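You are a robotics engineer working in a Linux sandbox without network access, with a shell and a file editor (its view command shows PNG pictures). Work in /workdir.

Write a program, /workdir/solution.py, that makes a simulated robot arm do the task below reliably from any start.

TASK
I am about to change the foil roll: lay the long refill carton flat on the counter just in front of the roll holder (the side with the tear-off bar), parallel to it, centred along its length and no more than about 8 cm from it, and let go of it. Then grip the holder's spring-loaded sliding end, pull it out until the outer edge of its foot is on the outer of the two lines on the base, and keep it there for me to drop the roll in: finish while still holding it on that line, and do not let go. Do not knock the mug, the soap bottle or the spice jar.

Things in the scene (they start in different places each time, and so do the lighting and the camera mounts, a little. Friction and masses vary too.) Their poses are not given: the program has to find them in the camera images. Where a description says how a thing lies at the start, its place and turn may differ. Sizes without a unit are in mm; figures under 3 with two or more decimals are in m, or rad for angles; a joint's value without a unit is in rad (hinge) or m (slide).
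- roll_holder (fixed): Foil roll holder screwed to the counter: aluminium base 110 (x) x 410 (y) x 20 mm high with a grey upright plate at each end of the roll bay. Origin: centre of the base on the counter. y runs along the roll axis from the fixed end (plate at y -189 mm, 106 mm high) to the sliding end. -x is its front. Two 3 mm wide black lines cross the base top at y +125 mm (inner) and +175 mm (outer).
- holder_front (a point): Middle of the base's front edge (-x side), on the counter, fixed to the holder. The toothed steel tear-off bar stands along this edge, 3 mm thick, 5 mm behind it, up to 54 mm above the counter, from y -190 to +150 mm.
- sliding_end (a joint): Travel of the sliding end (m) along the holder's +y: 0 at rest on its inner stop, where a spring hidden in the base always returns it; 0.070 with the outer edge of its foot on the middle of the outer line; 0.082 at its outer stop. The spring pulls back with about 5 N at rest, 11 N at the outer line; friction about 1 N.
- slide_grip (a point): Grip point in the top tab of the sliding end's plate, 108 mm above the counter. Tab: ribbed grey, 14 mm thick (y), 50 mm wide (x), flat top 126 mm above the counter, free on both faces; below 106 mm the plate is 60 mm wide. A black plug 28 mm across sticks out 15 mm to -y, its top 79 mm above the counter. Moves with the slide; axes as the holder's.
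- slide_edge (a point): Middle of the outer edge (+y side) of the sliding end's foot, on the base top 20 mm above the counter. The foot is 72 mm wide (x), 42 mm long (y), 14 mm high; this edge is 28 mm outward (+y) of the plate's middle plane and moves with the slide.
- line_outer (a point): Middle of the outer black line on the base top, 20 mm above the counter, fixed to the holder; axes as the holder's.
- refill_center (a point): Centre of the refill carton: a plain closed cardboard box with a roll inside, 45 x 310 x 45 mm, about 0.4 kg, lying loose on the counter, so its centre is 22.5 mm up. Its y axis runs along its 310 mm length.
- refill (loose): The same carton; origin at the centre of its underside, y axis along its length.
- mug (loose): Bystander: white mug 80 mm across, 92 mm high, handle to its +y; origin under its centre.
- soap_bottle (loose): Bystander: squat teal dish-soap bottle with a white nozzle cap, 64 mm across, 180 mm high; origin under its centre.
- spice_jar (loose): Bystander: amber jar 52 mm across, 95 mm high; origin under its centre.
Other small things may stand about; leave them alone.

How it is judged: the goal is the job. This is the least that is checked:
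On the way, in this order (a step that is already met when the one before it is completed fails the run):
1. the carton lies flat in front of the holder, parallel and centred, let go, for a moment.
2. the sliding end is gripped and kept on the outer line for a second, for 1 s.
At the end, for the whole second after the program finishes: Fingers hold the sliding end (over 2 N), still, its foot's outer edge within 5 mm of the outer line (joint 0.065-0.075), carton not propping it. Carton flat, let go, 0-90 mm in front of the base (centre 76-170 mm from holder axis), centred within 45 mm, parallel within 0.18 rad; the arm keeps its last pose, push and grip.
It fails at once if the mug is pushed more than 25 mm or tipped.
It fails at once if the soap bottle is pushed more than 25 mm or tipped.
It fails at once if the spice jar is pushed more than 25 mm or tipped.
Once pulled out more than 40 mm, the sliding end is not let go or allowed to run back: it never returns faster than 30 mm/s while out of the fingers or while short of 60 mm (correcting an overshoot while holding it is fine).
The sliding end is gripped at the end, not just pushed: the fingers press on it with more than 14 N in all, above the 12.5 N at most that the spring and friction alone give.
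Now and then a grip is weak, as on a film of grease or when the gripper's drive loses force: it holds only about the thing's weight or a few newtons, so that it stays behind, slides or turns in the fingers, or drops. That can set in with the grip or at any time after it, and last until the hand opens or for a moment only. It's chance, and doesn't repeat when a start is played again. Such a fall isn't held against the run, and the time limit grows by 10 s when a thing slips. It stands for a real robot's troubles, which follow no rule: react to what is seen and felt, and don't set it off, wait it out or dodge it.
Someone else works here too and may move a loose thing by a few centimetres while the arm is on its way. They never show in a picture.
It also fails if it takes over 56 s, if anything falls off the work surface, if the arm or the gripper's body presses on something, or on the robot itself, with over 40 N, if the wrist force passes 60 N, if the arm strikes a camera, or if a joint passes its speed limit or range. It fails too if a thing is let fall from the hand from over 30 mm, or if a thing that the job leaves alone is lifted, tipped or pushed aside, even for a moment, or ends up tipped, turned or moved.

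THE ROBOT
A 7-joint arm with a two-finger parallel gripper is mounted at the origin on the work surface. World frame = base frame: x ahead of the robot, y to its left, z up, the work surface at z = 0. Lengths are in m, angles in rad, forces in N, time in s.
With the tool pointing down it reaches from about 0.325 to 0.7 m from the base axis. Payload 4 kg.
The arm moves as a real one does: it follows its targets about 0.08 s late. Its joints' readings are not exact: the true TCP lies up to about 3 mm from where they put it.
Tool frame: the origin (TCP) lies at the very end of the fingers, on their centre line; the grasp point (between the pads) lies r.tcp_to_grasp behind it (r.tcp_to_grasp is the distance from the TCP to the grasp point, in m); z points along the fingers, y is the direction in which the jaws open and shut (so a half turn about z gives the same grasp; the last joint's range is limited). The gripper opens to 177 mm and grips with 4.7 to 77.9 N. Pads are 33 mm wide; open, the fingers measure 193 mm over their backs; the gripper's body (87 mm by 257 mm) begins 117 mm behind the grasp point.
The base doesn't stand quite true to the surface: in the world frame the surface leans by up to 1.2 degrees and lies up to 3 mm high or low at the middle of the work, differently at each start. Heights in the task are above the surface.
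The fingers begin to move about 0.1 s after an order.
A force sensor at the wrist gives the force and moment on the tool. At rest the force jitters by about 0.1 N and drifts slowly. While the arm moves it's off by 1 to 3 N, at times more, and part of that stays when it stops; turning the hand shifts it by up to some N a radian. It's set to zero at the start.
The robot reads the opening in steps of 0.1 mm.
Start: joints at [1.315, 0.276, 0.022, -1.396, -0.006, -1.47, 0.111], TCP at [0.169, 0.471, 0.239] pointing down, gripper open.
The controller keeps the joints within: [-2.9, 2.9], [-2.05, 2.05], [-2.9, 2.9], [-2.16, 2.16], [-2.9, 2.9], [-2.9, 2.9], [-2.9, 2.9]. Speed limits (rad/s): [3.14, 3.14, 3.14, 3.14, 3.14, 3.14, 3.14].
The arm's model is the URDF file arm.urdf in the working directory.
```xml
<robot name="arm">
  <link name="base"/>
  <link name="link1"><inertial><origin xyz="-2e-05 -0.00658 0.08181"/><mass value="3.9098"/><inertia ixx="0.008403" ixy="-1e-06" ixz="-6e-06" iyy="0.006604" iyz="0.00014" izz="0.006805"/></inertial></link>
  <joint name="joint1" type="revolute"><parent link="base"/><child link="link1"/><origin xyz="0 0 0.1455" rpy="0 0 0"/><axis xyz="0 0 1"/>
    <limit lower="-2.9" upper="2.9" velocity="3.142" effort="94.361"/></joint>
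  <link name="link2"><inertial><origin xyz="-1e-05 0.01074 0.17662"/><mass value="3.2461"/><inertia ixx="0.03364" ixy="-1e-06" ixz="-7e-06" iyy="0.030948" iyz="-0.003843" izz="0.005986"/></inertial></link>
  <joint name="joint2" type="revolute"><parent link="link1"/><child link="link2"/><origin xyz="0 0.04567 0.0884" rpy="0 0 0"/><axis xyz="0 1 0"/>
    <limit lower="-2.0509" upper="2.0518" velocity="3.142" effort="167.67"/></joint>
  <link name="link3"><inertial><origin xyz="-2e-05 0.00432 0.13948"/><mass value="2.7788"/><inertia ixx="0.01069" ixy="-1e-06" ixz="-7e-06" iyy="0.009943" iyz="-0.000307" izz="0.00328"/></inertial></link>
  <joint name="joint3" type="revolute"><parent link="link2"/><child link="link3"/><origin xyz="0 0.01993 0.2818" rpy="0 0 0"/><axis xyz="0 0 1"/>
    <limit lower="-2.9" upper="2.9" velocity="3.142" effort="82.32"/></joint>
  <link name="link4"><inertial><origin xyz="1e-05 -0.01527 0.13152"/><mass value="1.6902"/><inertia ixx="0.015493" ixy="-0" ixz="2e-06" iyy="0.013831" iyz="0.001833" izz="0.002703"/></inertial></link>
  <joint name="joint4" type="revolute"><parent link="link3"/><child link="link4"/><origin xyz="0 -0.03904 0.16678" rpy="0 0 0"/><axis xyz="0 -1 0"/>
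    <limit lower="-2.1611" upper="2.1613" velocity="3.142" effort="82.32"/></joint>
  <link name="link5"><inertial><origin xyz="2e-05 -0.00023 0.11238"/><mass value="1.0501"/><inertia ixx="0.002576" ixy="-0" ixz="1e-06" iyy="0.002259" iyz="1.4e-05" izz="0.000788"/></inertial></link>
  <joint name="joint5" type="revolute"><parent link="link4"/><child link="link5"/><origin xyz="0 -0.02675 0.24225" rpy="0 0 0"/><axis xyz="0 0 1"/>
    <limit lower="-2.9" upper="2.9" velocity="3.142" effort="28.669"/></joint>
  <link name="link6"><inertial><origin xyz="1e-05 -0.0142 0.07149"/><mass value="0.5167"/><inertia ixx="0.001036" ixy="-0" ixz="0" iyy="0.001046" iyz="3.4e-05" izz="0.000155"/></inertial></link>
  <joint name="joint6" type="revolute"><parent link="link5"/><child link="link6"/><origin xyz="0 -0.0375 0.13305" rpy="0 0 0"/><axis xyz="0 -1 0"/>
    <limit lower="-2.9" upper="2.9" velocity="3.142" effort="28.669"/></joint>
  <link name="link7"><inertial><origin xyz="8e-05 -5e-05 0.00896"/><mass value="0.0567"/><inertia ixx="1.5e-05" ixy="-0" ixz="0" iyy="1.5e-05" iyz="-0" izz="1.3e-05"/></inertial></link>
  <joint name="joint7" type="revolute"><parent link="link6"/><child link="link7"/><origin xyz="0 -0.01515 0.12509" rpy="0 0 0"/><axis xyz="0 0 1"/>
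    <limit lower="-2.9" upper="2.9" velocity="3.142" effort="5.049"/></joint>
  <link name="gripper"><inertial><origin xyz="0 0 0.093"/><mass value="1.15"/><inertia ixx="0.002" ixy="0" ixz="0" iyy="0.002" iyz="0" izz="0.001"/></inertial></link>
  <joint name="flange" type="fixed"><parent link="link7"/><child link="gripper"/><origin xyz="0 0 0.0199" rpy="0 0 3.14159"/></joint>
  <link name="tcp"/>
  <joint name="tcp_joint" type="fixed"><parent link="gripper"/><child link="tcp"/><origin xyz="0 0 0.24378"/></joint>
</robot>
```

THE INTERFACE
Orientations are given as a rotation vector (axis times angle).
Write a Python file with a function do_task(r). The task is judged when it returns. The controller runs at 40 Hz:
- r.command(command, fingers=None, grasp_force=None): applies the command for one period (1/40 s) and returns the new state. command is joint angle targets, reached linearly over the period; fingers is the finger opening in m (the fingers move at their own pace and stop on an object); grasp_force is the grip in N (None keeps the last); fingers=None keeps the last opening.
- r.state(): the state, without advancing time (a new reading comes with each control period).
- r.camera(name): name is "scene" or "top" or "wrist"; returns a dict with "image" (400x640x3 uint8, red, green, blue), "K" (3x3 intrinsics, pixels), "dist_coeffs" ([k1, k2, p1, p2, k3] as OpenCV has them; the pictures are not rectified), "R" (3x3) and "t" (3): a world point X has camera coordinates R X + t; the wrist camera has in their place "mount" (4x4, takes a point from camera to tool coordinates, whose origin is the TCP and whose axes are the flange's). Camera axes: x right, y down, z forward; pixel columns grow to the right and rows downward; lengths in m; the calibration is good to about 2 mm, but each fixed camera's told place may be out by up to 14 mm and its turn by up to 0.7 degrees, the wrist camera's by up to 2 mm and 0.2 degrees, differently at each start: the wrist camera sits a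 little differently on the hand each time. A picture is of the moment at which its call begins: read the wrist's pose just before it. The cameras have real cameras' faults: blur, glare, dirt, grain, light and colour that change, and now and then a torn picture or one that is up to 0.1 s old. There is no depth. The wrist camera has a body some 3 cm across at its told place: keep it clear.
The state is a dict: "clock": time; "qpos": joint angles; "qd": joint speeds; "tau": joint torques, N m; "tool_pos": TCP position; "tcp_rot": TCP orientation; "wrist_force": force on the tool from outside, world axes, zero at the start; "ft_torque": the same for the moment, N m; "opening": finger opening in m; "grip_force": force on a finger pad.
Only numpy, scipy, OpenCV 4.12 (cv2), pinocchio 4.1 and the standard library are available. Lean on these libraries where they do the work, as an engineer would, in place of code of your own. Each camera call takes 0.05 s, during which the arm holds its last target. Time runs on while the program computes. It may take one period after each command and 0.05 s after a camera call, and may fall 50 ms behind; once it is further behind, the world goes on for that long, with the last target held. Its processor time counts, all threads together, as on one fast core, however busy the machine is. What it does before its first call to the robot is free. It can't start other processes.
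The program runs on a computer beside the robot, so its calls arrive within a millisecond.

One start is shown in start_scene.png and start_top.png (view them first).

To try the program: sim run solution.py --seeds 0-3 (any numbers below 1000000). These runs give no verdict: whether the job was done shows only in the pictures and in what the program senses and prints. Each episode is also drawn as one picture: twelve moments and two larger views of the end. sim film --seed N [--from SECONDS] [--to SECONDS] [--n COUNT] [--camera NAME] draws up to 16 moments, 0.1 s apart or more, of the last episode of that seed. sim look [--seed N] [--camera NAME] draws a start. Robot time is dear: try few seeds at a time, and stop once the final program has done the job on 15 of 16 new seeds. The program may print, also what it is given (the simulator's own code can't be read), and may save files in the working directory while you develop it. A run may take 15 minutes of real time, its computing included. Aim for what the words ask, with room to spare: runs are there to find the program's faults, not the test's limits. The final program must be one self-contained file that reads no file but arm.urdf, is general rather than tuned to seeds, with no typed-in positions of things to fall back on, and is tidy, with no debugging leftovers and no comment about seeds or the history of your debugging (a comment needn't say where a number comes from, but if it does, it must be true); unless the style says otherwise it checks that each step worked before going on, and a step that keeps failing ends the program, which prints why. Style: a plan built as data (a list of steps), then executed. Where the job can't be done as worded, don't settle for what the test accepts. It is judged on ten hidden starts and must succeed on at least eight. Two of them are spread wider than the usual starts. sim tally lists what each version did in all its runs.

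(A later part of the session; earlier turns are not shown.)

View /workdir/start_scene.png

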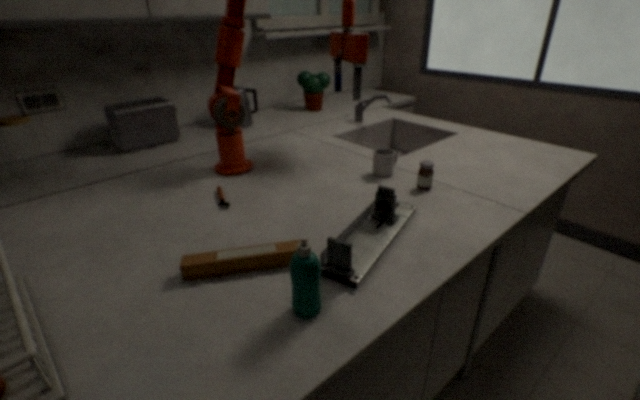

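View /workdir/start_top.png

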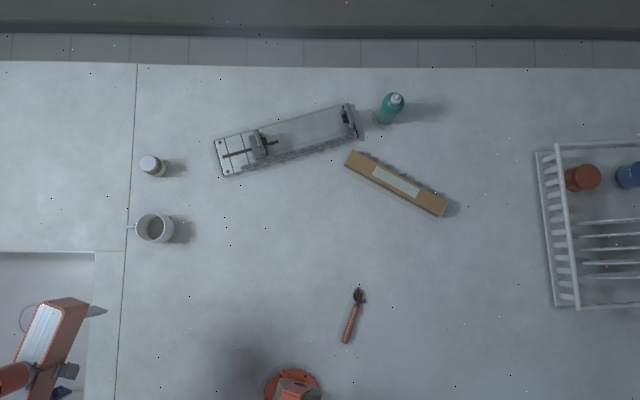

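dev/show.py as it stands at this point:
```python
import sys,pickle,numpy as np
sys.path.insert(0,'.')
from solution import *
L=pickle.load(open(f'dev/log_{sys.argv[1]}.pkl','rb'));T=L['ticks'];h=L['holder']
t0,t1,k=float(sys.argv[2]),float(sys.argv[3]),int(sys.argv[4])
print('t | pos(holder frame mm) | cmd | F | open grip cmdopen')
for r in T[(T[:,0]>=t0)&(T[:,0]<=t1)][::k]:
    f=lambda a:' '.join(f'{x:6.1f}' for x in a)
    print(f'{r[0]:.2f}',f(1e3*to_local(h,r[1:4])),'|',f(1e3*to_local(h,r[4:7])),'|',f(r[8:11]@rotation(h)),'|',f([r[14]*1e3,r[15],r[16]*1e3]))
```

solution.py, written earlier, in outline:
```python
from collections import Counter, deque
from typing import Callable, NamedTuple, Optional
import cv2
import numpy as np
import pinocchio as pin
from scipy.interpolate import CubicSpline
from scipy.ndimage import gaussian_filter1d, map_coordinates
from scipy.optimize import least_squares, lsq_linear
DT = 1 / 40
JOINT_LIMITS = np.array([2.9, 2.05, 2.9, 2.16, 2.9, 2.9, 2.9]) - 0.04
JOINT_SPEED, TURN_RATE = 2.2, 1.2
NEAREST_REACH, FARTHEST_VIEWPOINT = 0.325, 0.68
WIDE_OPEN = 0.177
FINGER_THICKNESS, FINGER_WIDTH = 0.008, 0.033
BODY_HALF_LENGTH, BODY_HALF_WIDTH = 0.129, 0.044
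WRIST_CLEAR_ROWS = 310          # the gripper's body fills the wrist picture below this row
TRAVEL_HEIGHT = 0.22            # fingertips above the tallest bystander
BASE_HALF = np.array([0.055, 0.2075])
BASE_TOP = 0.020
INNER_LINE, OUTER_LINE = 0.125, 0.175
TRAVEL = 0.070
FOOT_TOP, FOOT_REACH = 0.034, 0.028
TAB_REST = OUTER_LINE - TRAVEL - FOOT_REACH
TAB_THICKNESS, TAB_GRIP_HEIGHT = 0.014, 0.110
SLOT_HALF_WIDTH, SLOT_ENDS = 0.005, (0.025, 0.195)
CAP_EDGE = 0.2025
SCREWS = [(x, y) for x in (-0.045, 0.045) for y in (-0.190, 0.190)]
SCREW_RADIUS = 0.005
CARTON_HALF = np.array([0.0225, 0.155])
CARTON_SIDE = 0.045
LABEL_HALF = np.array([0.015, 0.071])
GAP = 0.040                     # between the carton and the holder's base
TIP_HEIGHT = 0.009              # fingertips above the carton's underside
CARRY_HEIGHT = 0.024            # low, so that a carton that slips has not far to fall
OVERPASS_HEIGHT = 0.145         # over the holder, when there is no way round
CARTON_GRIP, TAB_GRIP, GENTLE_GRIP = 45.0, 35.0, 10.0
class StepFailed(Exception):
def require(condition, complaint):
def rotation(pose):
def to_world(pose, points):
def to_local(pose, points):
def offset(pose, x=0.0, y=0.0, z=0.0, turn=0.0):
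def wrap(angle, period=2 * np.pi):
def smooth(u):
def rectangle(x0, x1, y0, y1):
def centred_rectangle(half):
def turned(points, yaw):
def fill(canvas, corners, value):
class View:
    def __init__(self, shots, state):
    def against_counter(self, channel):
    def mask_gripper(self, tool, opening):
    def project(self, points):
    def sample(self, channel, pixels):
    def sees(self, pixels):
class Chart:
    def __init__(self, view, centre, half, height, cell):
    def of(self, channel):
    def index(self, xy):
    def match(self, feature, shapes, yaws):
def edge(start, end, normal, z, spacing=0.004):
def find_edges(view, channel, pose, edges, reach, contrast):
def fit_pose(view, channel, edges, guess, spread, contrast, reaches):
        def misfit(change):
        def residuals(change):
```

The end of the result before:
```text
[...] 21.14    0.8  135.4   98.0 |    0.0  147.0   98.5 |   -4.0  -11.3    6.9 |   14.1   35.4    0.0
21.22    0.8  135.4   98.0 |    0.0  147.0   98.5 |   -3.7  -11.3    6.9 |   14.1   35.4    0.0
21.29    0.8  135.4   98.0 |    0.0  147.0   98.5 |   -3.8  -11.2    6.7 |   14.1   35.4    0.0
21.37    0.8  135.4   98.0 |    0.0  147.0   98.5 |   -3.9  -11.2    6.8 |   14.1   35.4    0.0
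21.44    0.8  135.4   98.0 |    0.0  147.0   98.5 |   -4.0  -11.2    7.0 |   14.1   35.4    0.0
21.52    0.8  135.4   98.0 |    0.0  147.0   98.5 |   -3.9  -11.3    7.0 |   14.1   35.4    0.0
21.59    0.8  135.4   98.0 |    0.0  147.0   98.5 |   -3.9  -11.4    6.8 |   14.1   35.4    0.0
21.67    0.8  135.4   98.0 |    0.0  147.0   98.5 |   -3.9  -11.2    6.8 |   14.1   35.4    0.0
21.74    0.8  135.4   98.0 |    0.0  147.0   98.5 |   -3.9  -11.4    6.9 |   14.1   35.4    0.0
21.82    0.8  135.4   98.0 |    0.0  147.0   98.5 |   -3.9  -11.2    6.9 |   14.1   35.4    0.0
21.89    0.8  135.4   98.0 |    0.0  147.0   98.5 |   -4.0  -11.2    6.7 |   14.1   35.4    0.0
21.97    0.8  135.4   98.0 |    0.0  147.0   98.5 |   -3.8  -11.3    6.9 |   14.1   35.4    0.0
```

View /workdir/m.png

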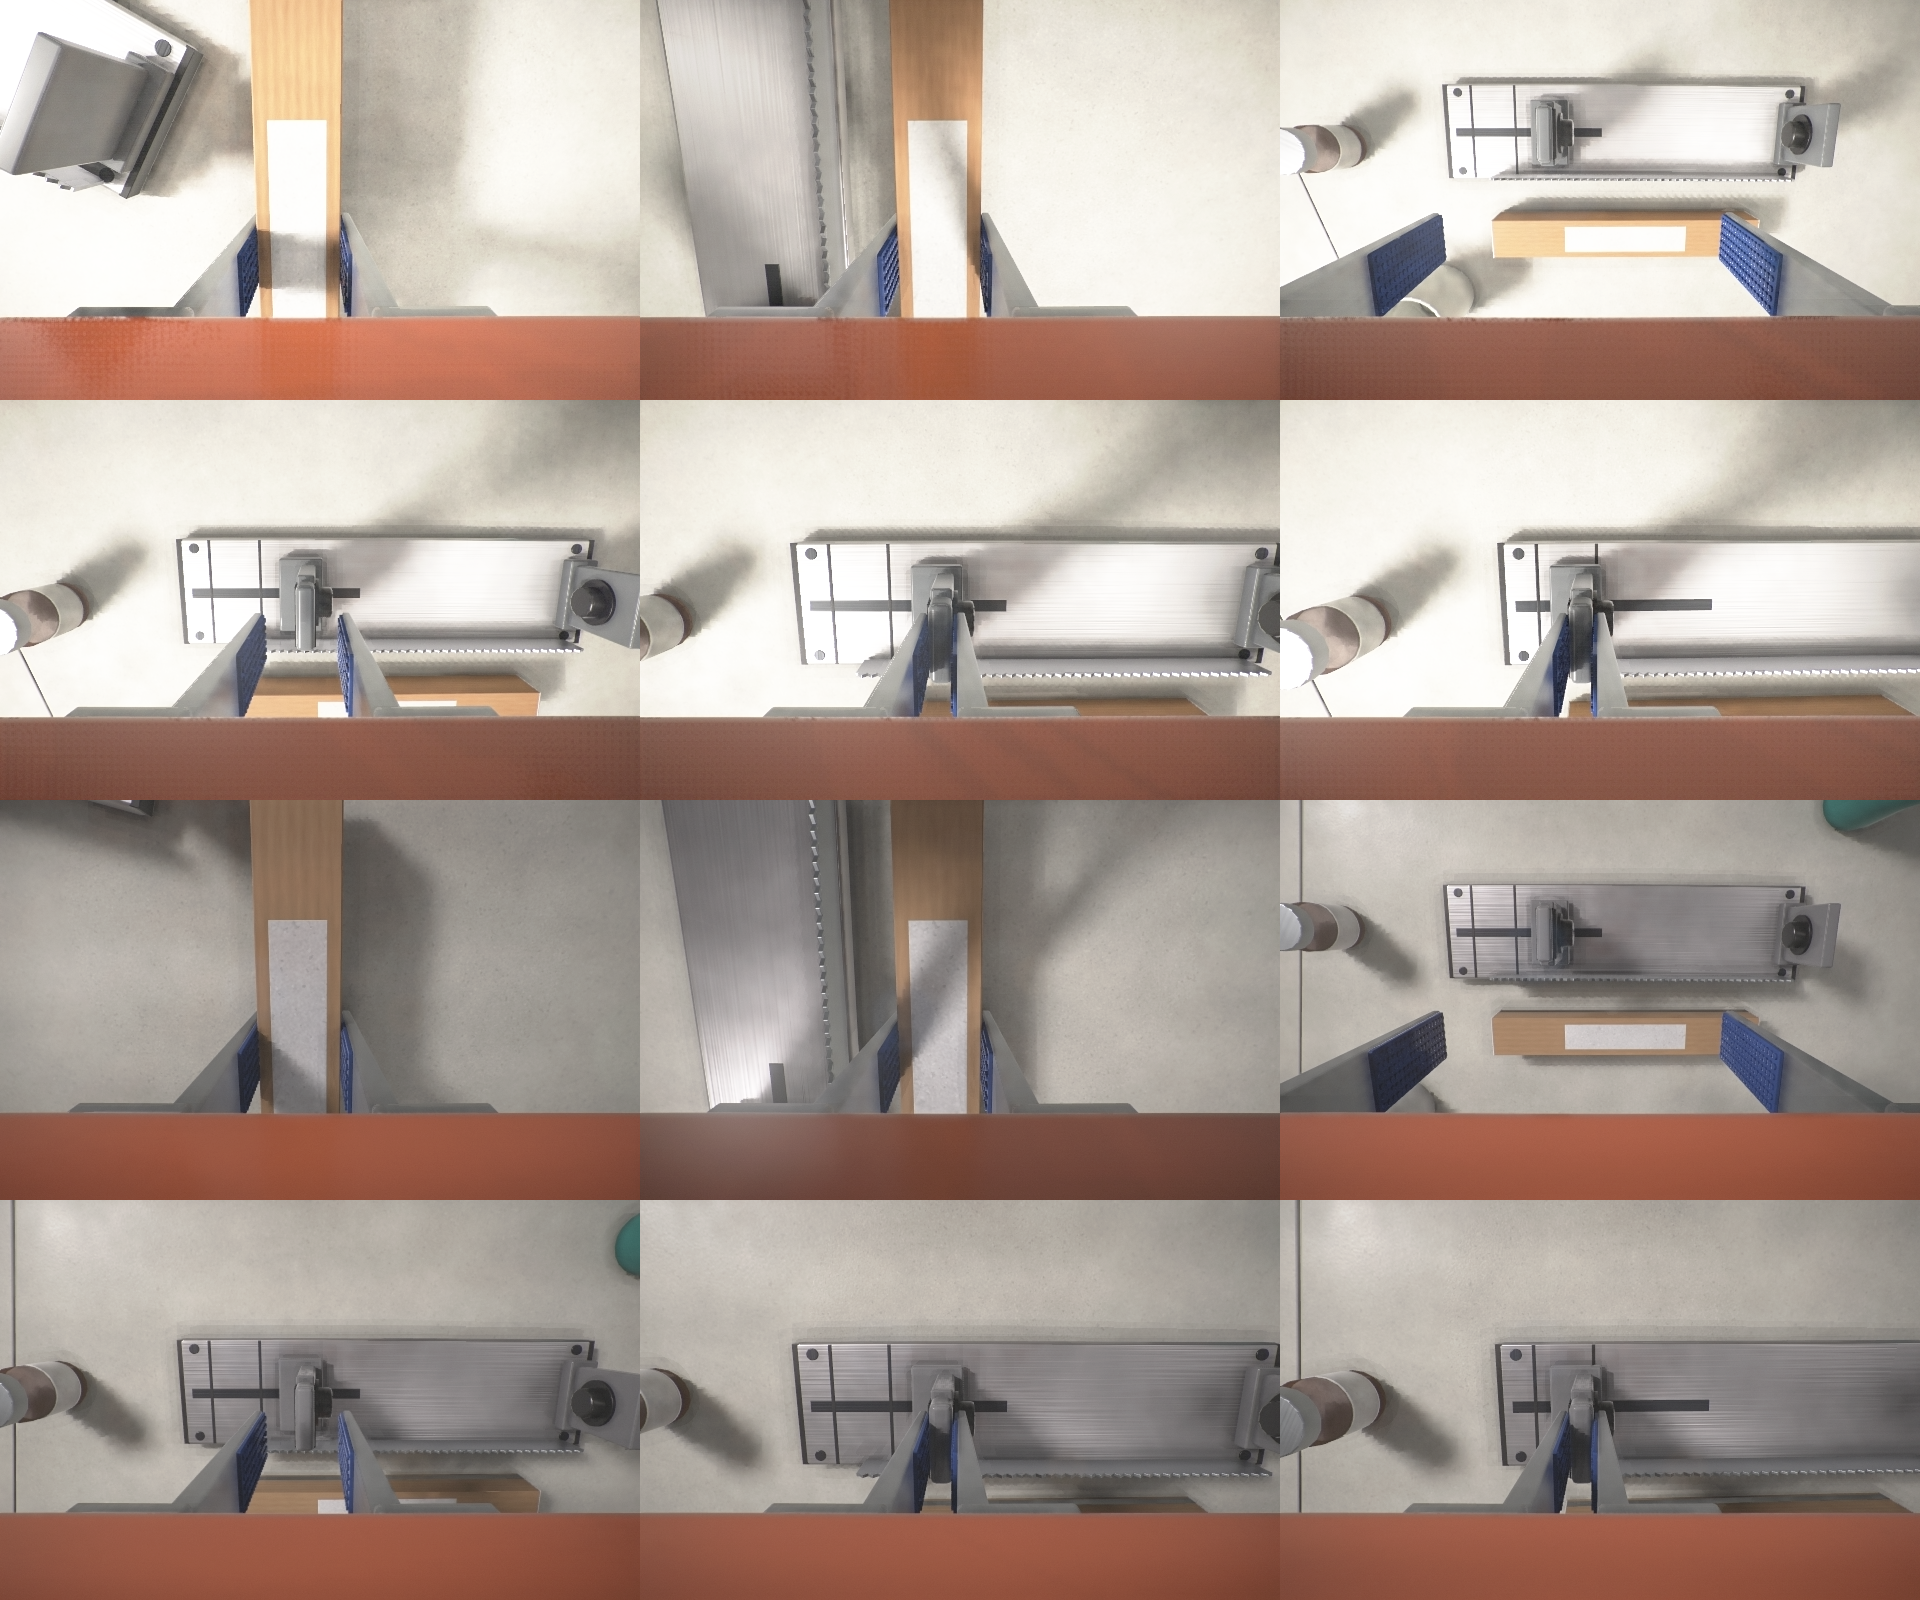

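```bash
cd /workdir; python3 dev/show.py 9 16.6 17.5 3; cat > dev/t4.py <<'E'
import sys,pickle,numpy as np
sys.path.insert(0,'.')
from solution import *
np.set_printoptions(precision=4,suppress=True,linewidth=150)
k=Kinematics();rows=[]
for s in sys.argv[1:]:
    L=pickle.load(open(f'dev/log_{s}.pkl','rb'));T=L['ticks'];h=L['holder']
    r=T[-1];q=r[18:25];qd=k.solve(np.r_[r[4:8],h[4:]],q.copy())
    print('dq',q-qd,'F',r[8:11]@rotation(h),'M',r[11:14]@rotation(h))
    for shots,st in L['views'][-2:]:
        v=View(shots,st)
        R=pin.exp3(st['tcp_rot']);print(' tilt',pin.log3(rotation(h).T@(R*[1,-1,-1])),'tcp',to_local(h,st['tool_pos']))
        E=HOLDER_EDGES; p,a=fit_holder(v,h,[.01,.01,.002,.005,.003,.003],(6,3,2));print('  ',(p-h)*1e3,a,to_local(p,st['tool_pos']))
        x,y=np.meshgrid(np.arange(.06,-.06,-.00025),np.arange(.215,.0,-.00025),indexing='ij')
        px=v.project(to_world(p,np.stack([x,y,0*x+FOOT_TOP],-1))).astype('f')
        o=cv2.remap(shots[0]['image'][...,::-1],px,None,cv2.INTER_CUBIC).copy()
        ty=to_local(p,st['tool_pos'])[1]+FOOT_REACH
        c=int((.215-ty)/.00025);cv2.line(o,(c,60),(c,90),(0,0,255));cv2.line(o,(c,180),(c,200),(0,0,255))
        rows.append(o)
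cv2.imwrite('m.png',np.vstack([np.hstack(rows[i:i+2]) for i in range(0,len(rows),2)]))
E
python3 dev/t4.py 0 9
```

View /workdir/m.png

```text
t | pos(holder frame mm) | cmd | F | open grip cmdopen
16.62 -118.0    1.2    9.3 | -118.0    1.2    8.5 |   -0.2    0.1   -3.6 |   44.7   45.0    0.0
16.69 -118.0    1.2    8.4 | -118.0    1.2    7.6 |   -0.2   -0.1   -3.7 |   44.7   45.0    0.0
16.77 -118.0    1.3    7.5 | -118.0    1.2    6.7 |   -0.7   -0.5   -3.5 |   44.7   45.0    0.0
16.84 -117.9    1.3    7.0 | -118.0    1.2    5.8 |   -1.3    0.1    0.8 |   44.7   45.0    0.0
16.92 -117.9    1.3    6.9 | -118.0    1.2    5.5 |   -3.1   -0.1    5.9 |   44.7   45.0   79.0
16.99 -117.5    1.3    6.7 | -118.0    1.2    5.5 |   -0.5   -0.8   -0.2 |   46.2    0.0   79.0
17.07 -116.4    1.3    6.0 | -118.0    1.2    5.5 |   -0.4   -0.4   -0.3 |   57.1    0.0   79.0
17.14 -116.5    1.3    5.8 | -118.0    1.2    5.5 |   -0.3   -0.3    0.0 |   71.1    0.0   79.0
17.22 -116.7    1.2    5.6 | -118.0    1.2    5.5 |   -0.4   -0.2   -0.1 |   77.4    0.0   79.0
17.29 -116.7    1.2    5.6 | -118.0    1.2    5.5 |   -0.3   -0.4   -0.2 |   78.7    0.0   79.0
17.37 -116.7    1.2    5.5 | -118.0    1.2    5.5 |   -0.3   -0.4   -0.1 |   79.0    0.0   79.0
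17.44 -116.7    1.2    5.5 | -118.0    1.2    6.5 |   -0.3   -0.3   -0.0 |   79.0    0.0   79.0
dq [-0.0092 -0.0028  0.0013 -0.0083 -0.0111 -0.0076  0.0002] F [ -3.7894 -11.3586   6.8282] M [-1.9664  0.9344  0.3499]
 tilt [-0.0001  0.0011 -0.0023] tcp [0.0001 0.0768 0.0986]
   [ 0.2133 -0.7265 -0.0478 -1.5062 -0.0343  0.014 ] 1.0 [-0.0004  0.0775  0.0986]
 tilt [-0.016   0.0035 -0.006 ] tcp [0.0008 0.1354 0.098 ]
   [ 0.7585 -1.1235 -0.4979  0.1439  0.1413  0.0992] 0.7878787878787878 [-0.0002  0.1363  0.0984]
dq [-0.0093 -0.0019  0.0011 -0.0072 -0.0178  0.0021 -0.0004] F [  1.6546 -11.1635   2.1389] M [-1.8237 -0.5419  0.6188]
 tilt [ 0.0003 -0.0005 -0.0001] tcp [0.0001 0.0783 0.0987]
   [-0.115  -0.0171 -0.0514 -0.3096 -0.3506  0.44  ] 1.0 [0.0002 0.0782 0.0988]
 tilt [-0.0171 -0.0009 -0.0061] tcp [0.0007 0.134  0.0981]
   [ 0.4178  0.2055 -0.3689 -0.0706  0.3669  0.1017] 0.8529411764705882 [0.0002 0.1339 0.0984]
```

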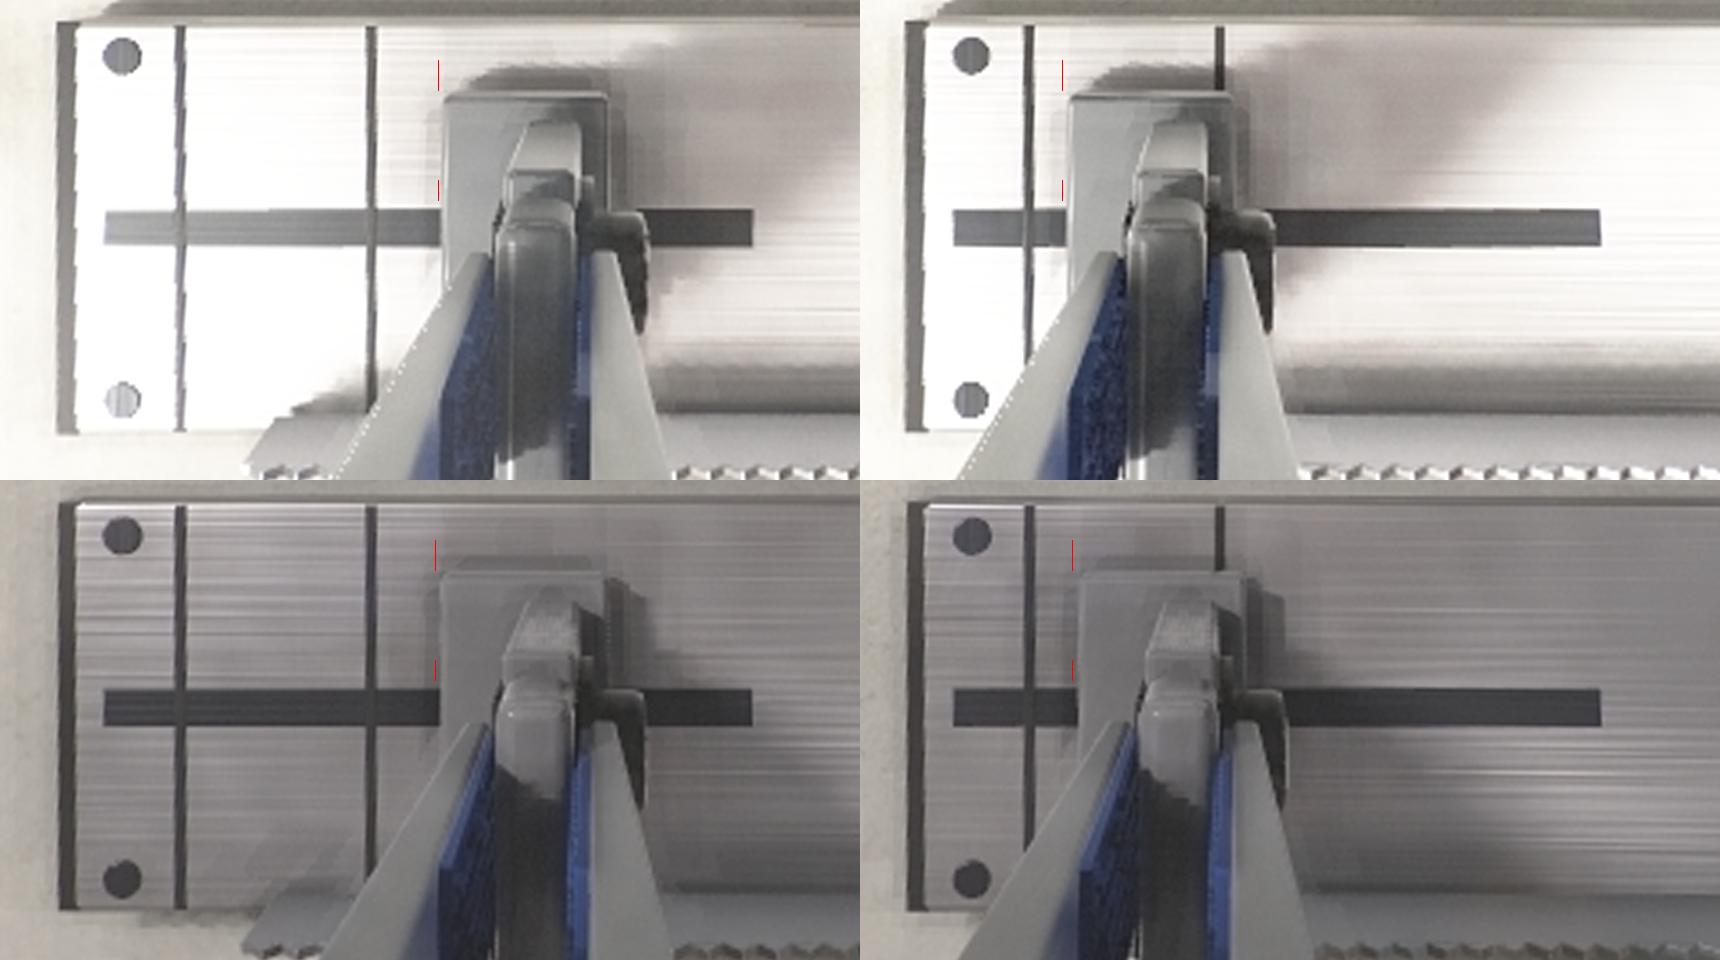

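```bash
cd /workdir; n=$(ls pics | grep -c look_); for s in $(seq 12 59); do sim look --seed $s --camera wrist; done | sed 's/picture: //' > dev/wl.txt; python3 -c "
import cv2,numpy as np
im=[cv2.resize(cv2.imread(f.strip()),(320,200),interpolation=cv2.INTER_AREA) for f in open('dev/wl.txt')]
cv2.imwrite('m.png',np.vstack([np.hstack(im[i*6:i*6+6]) for i in range(8)]))"
```

View /workdir/m.png

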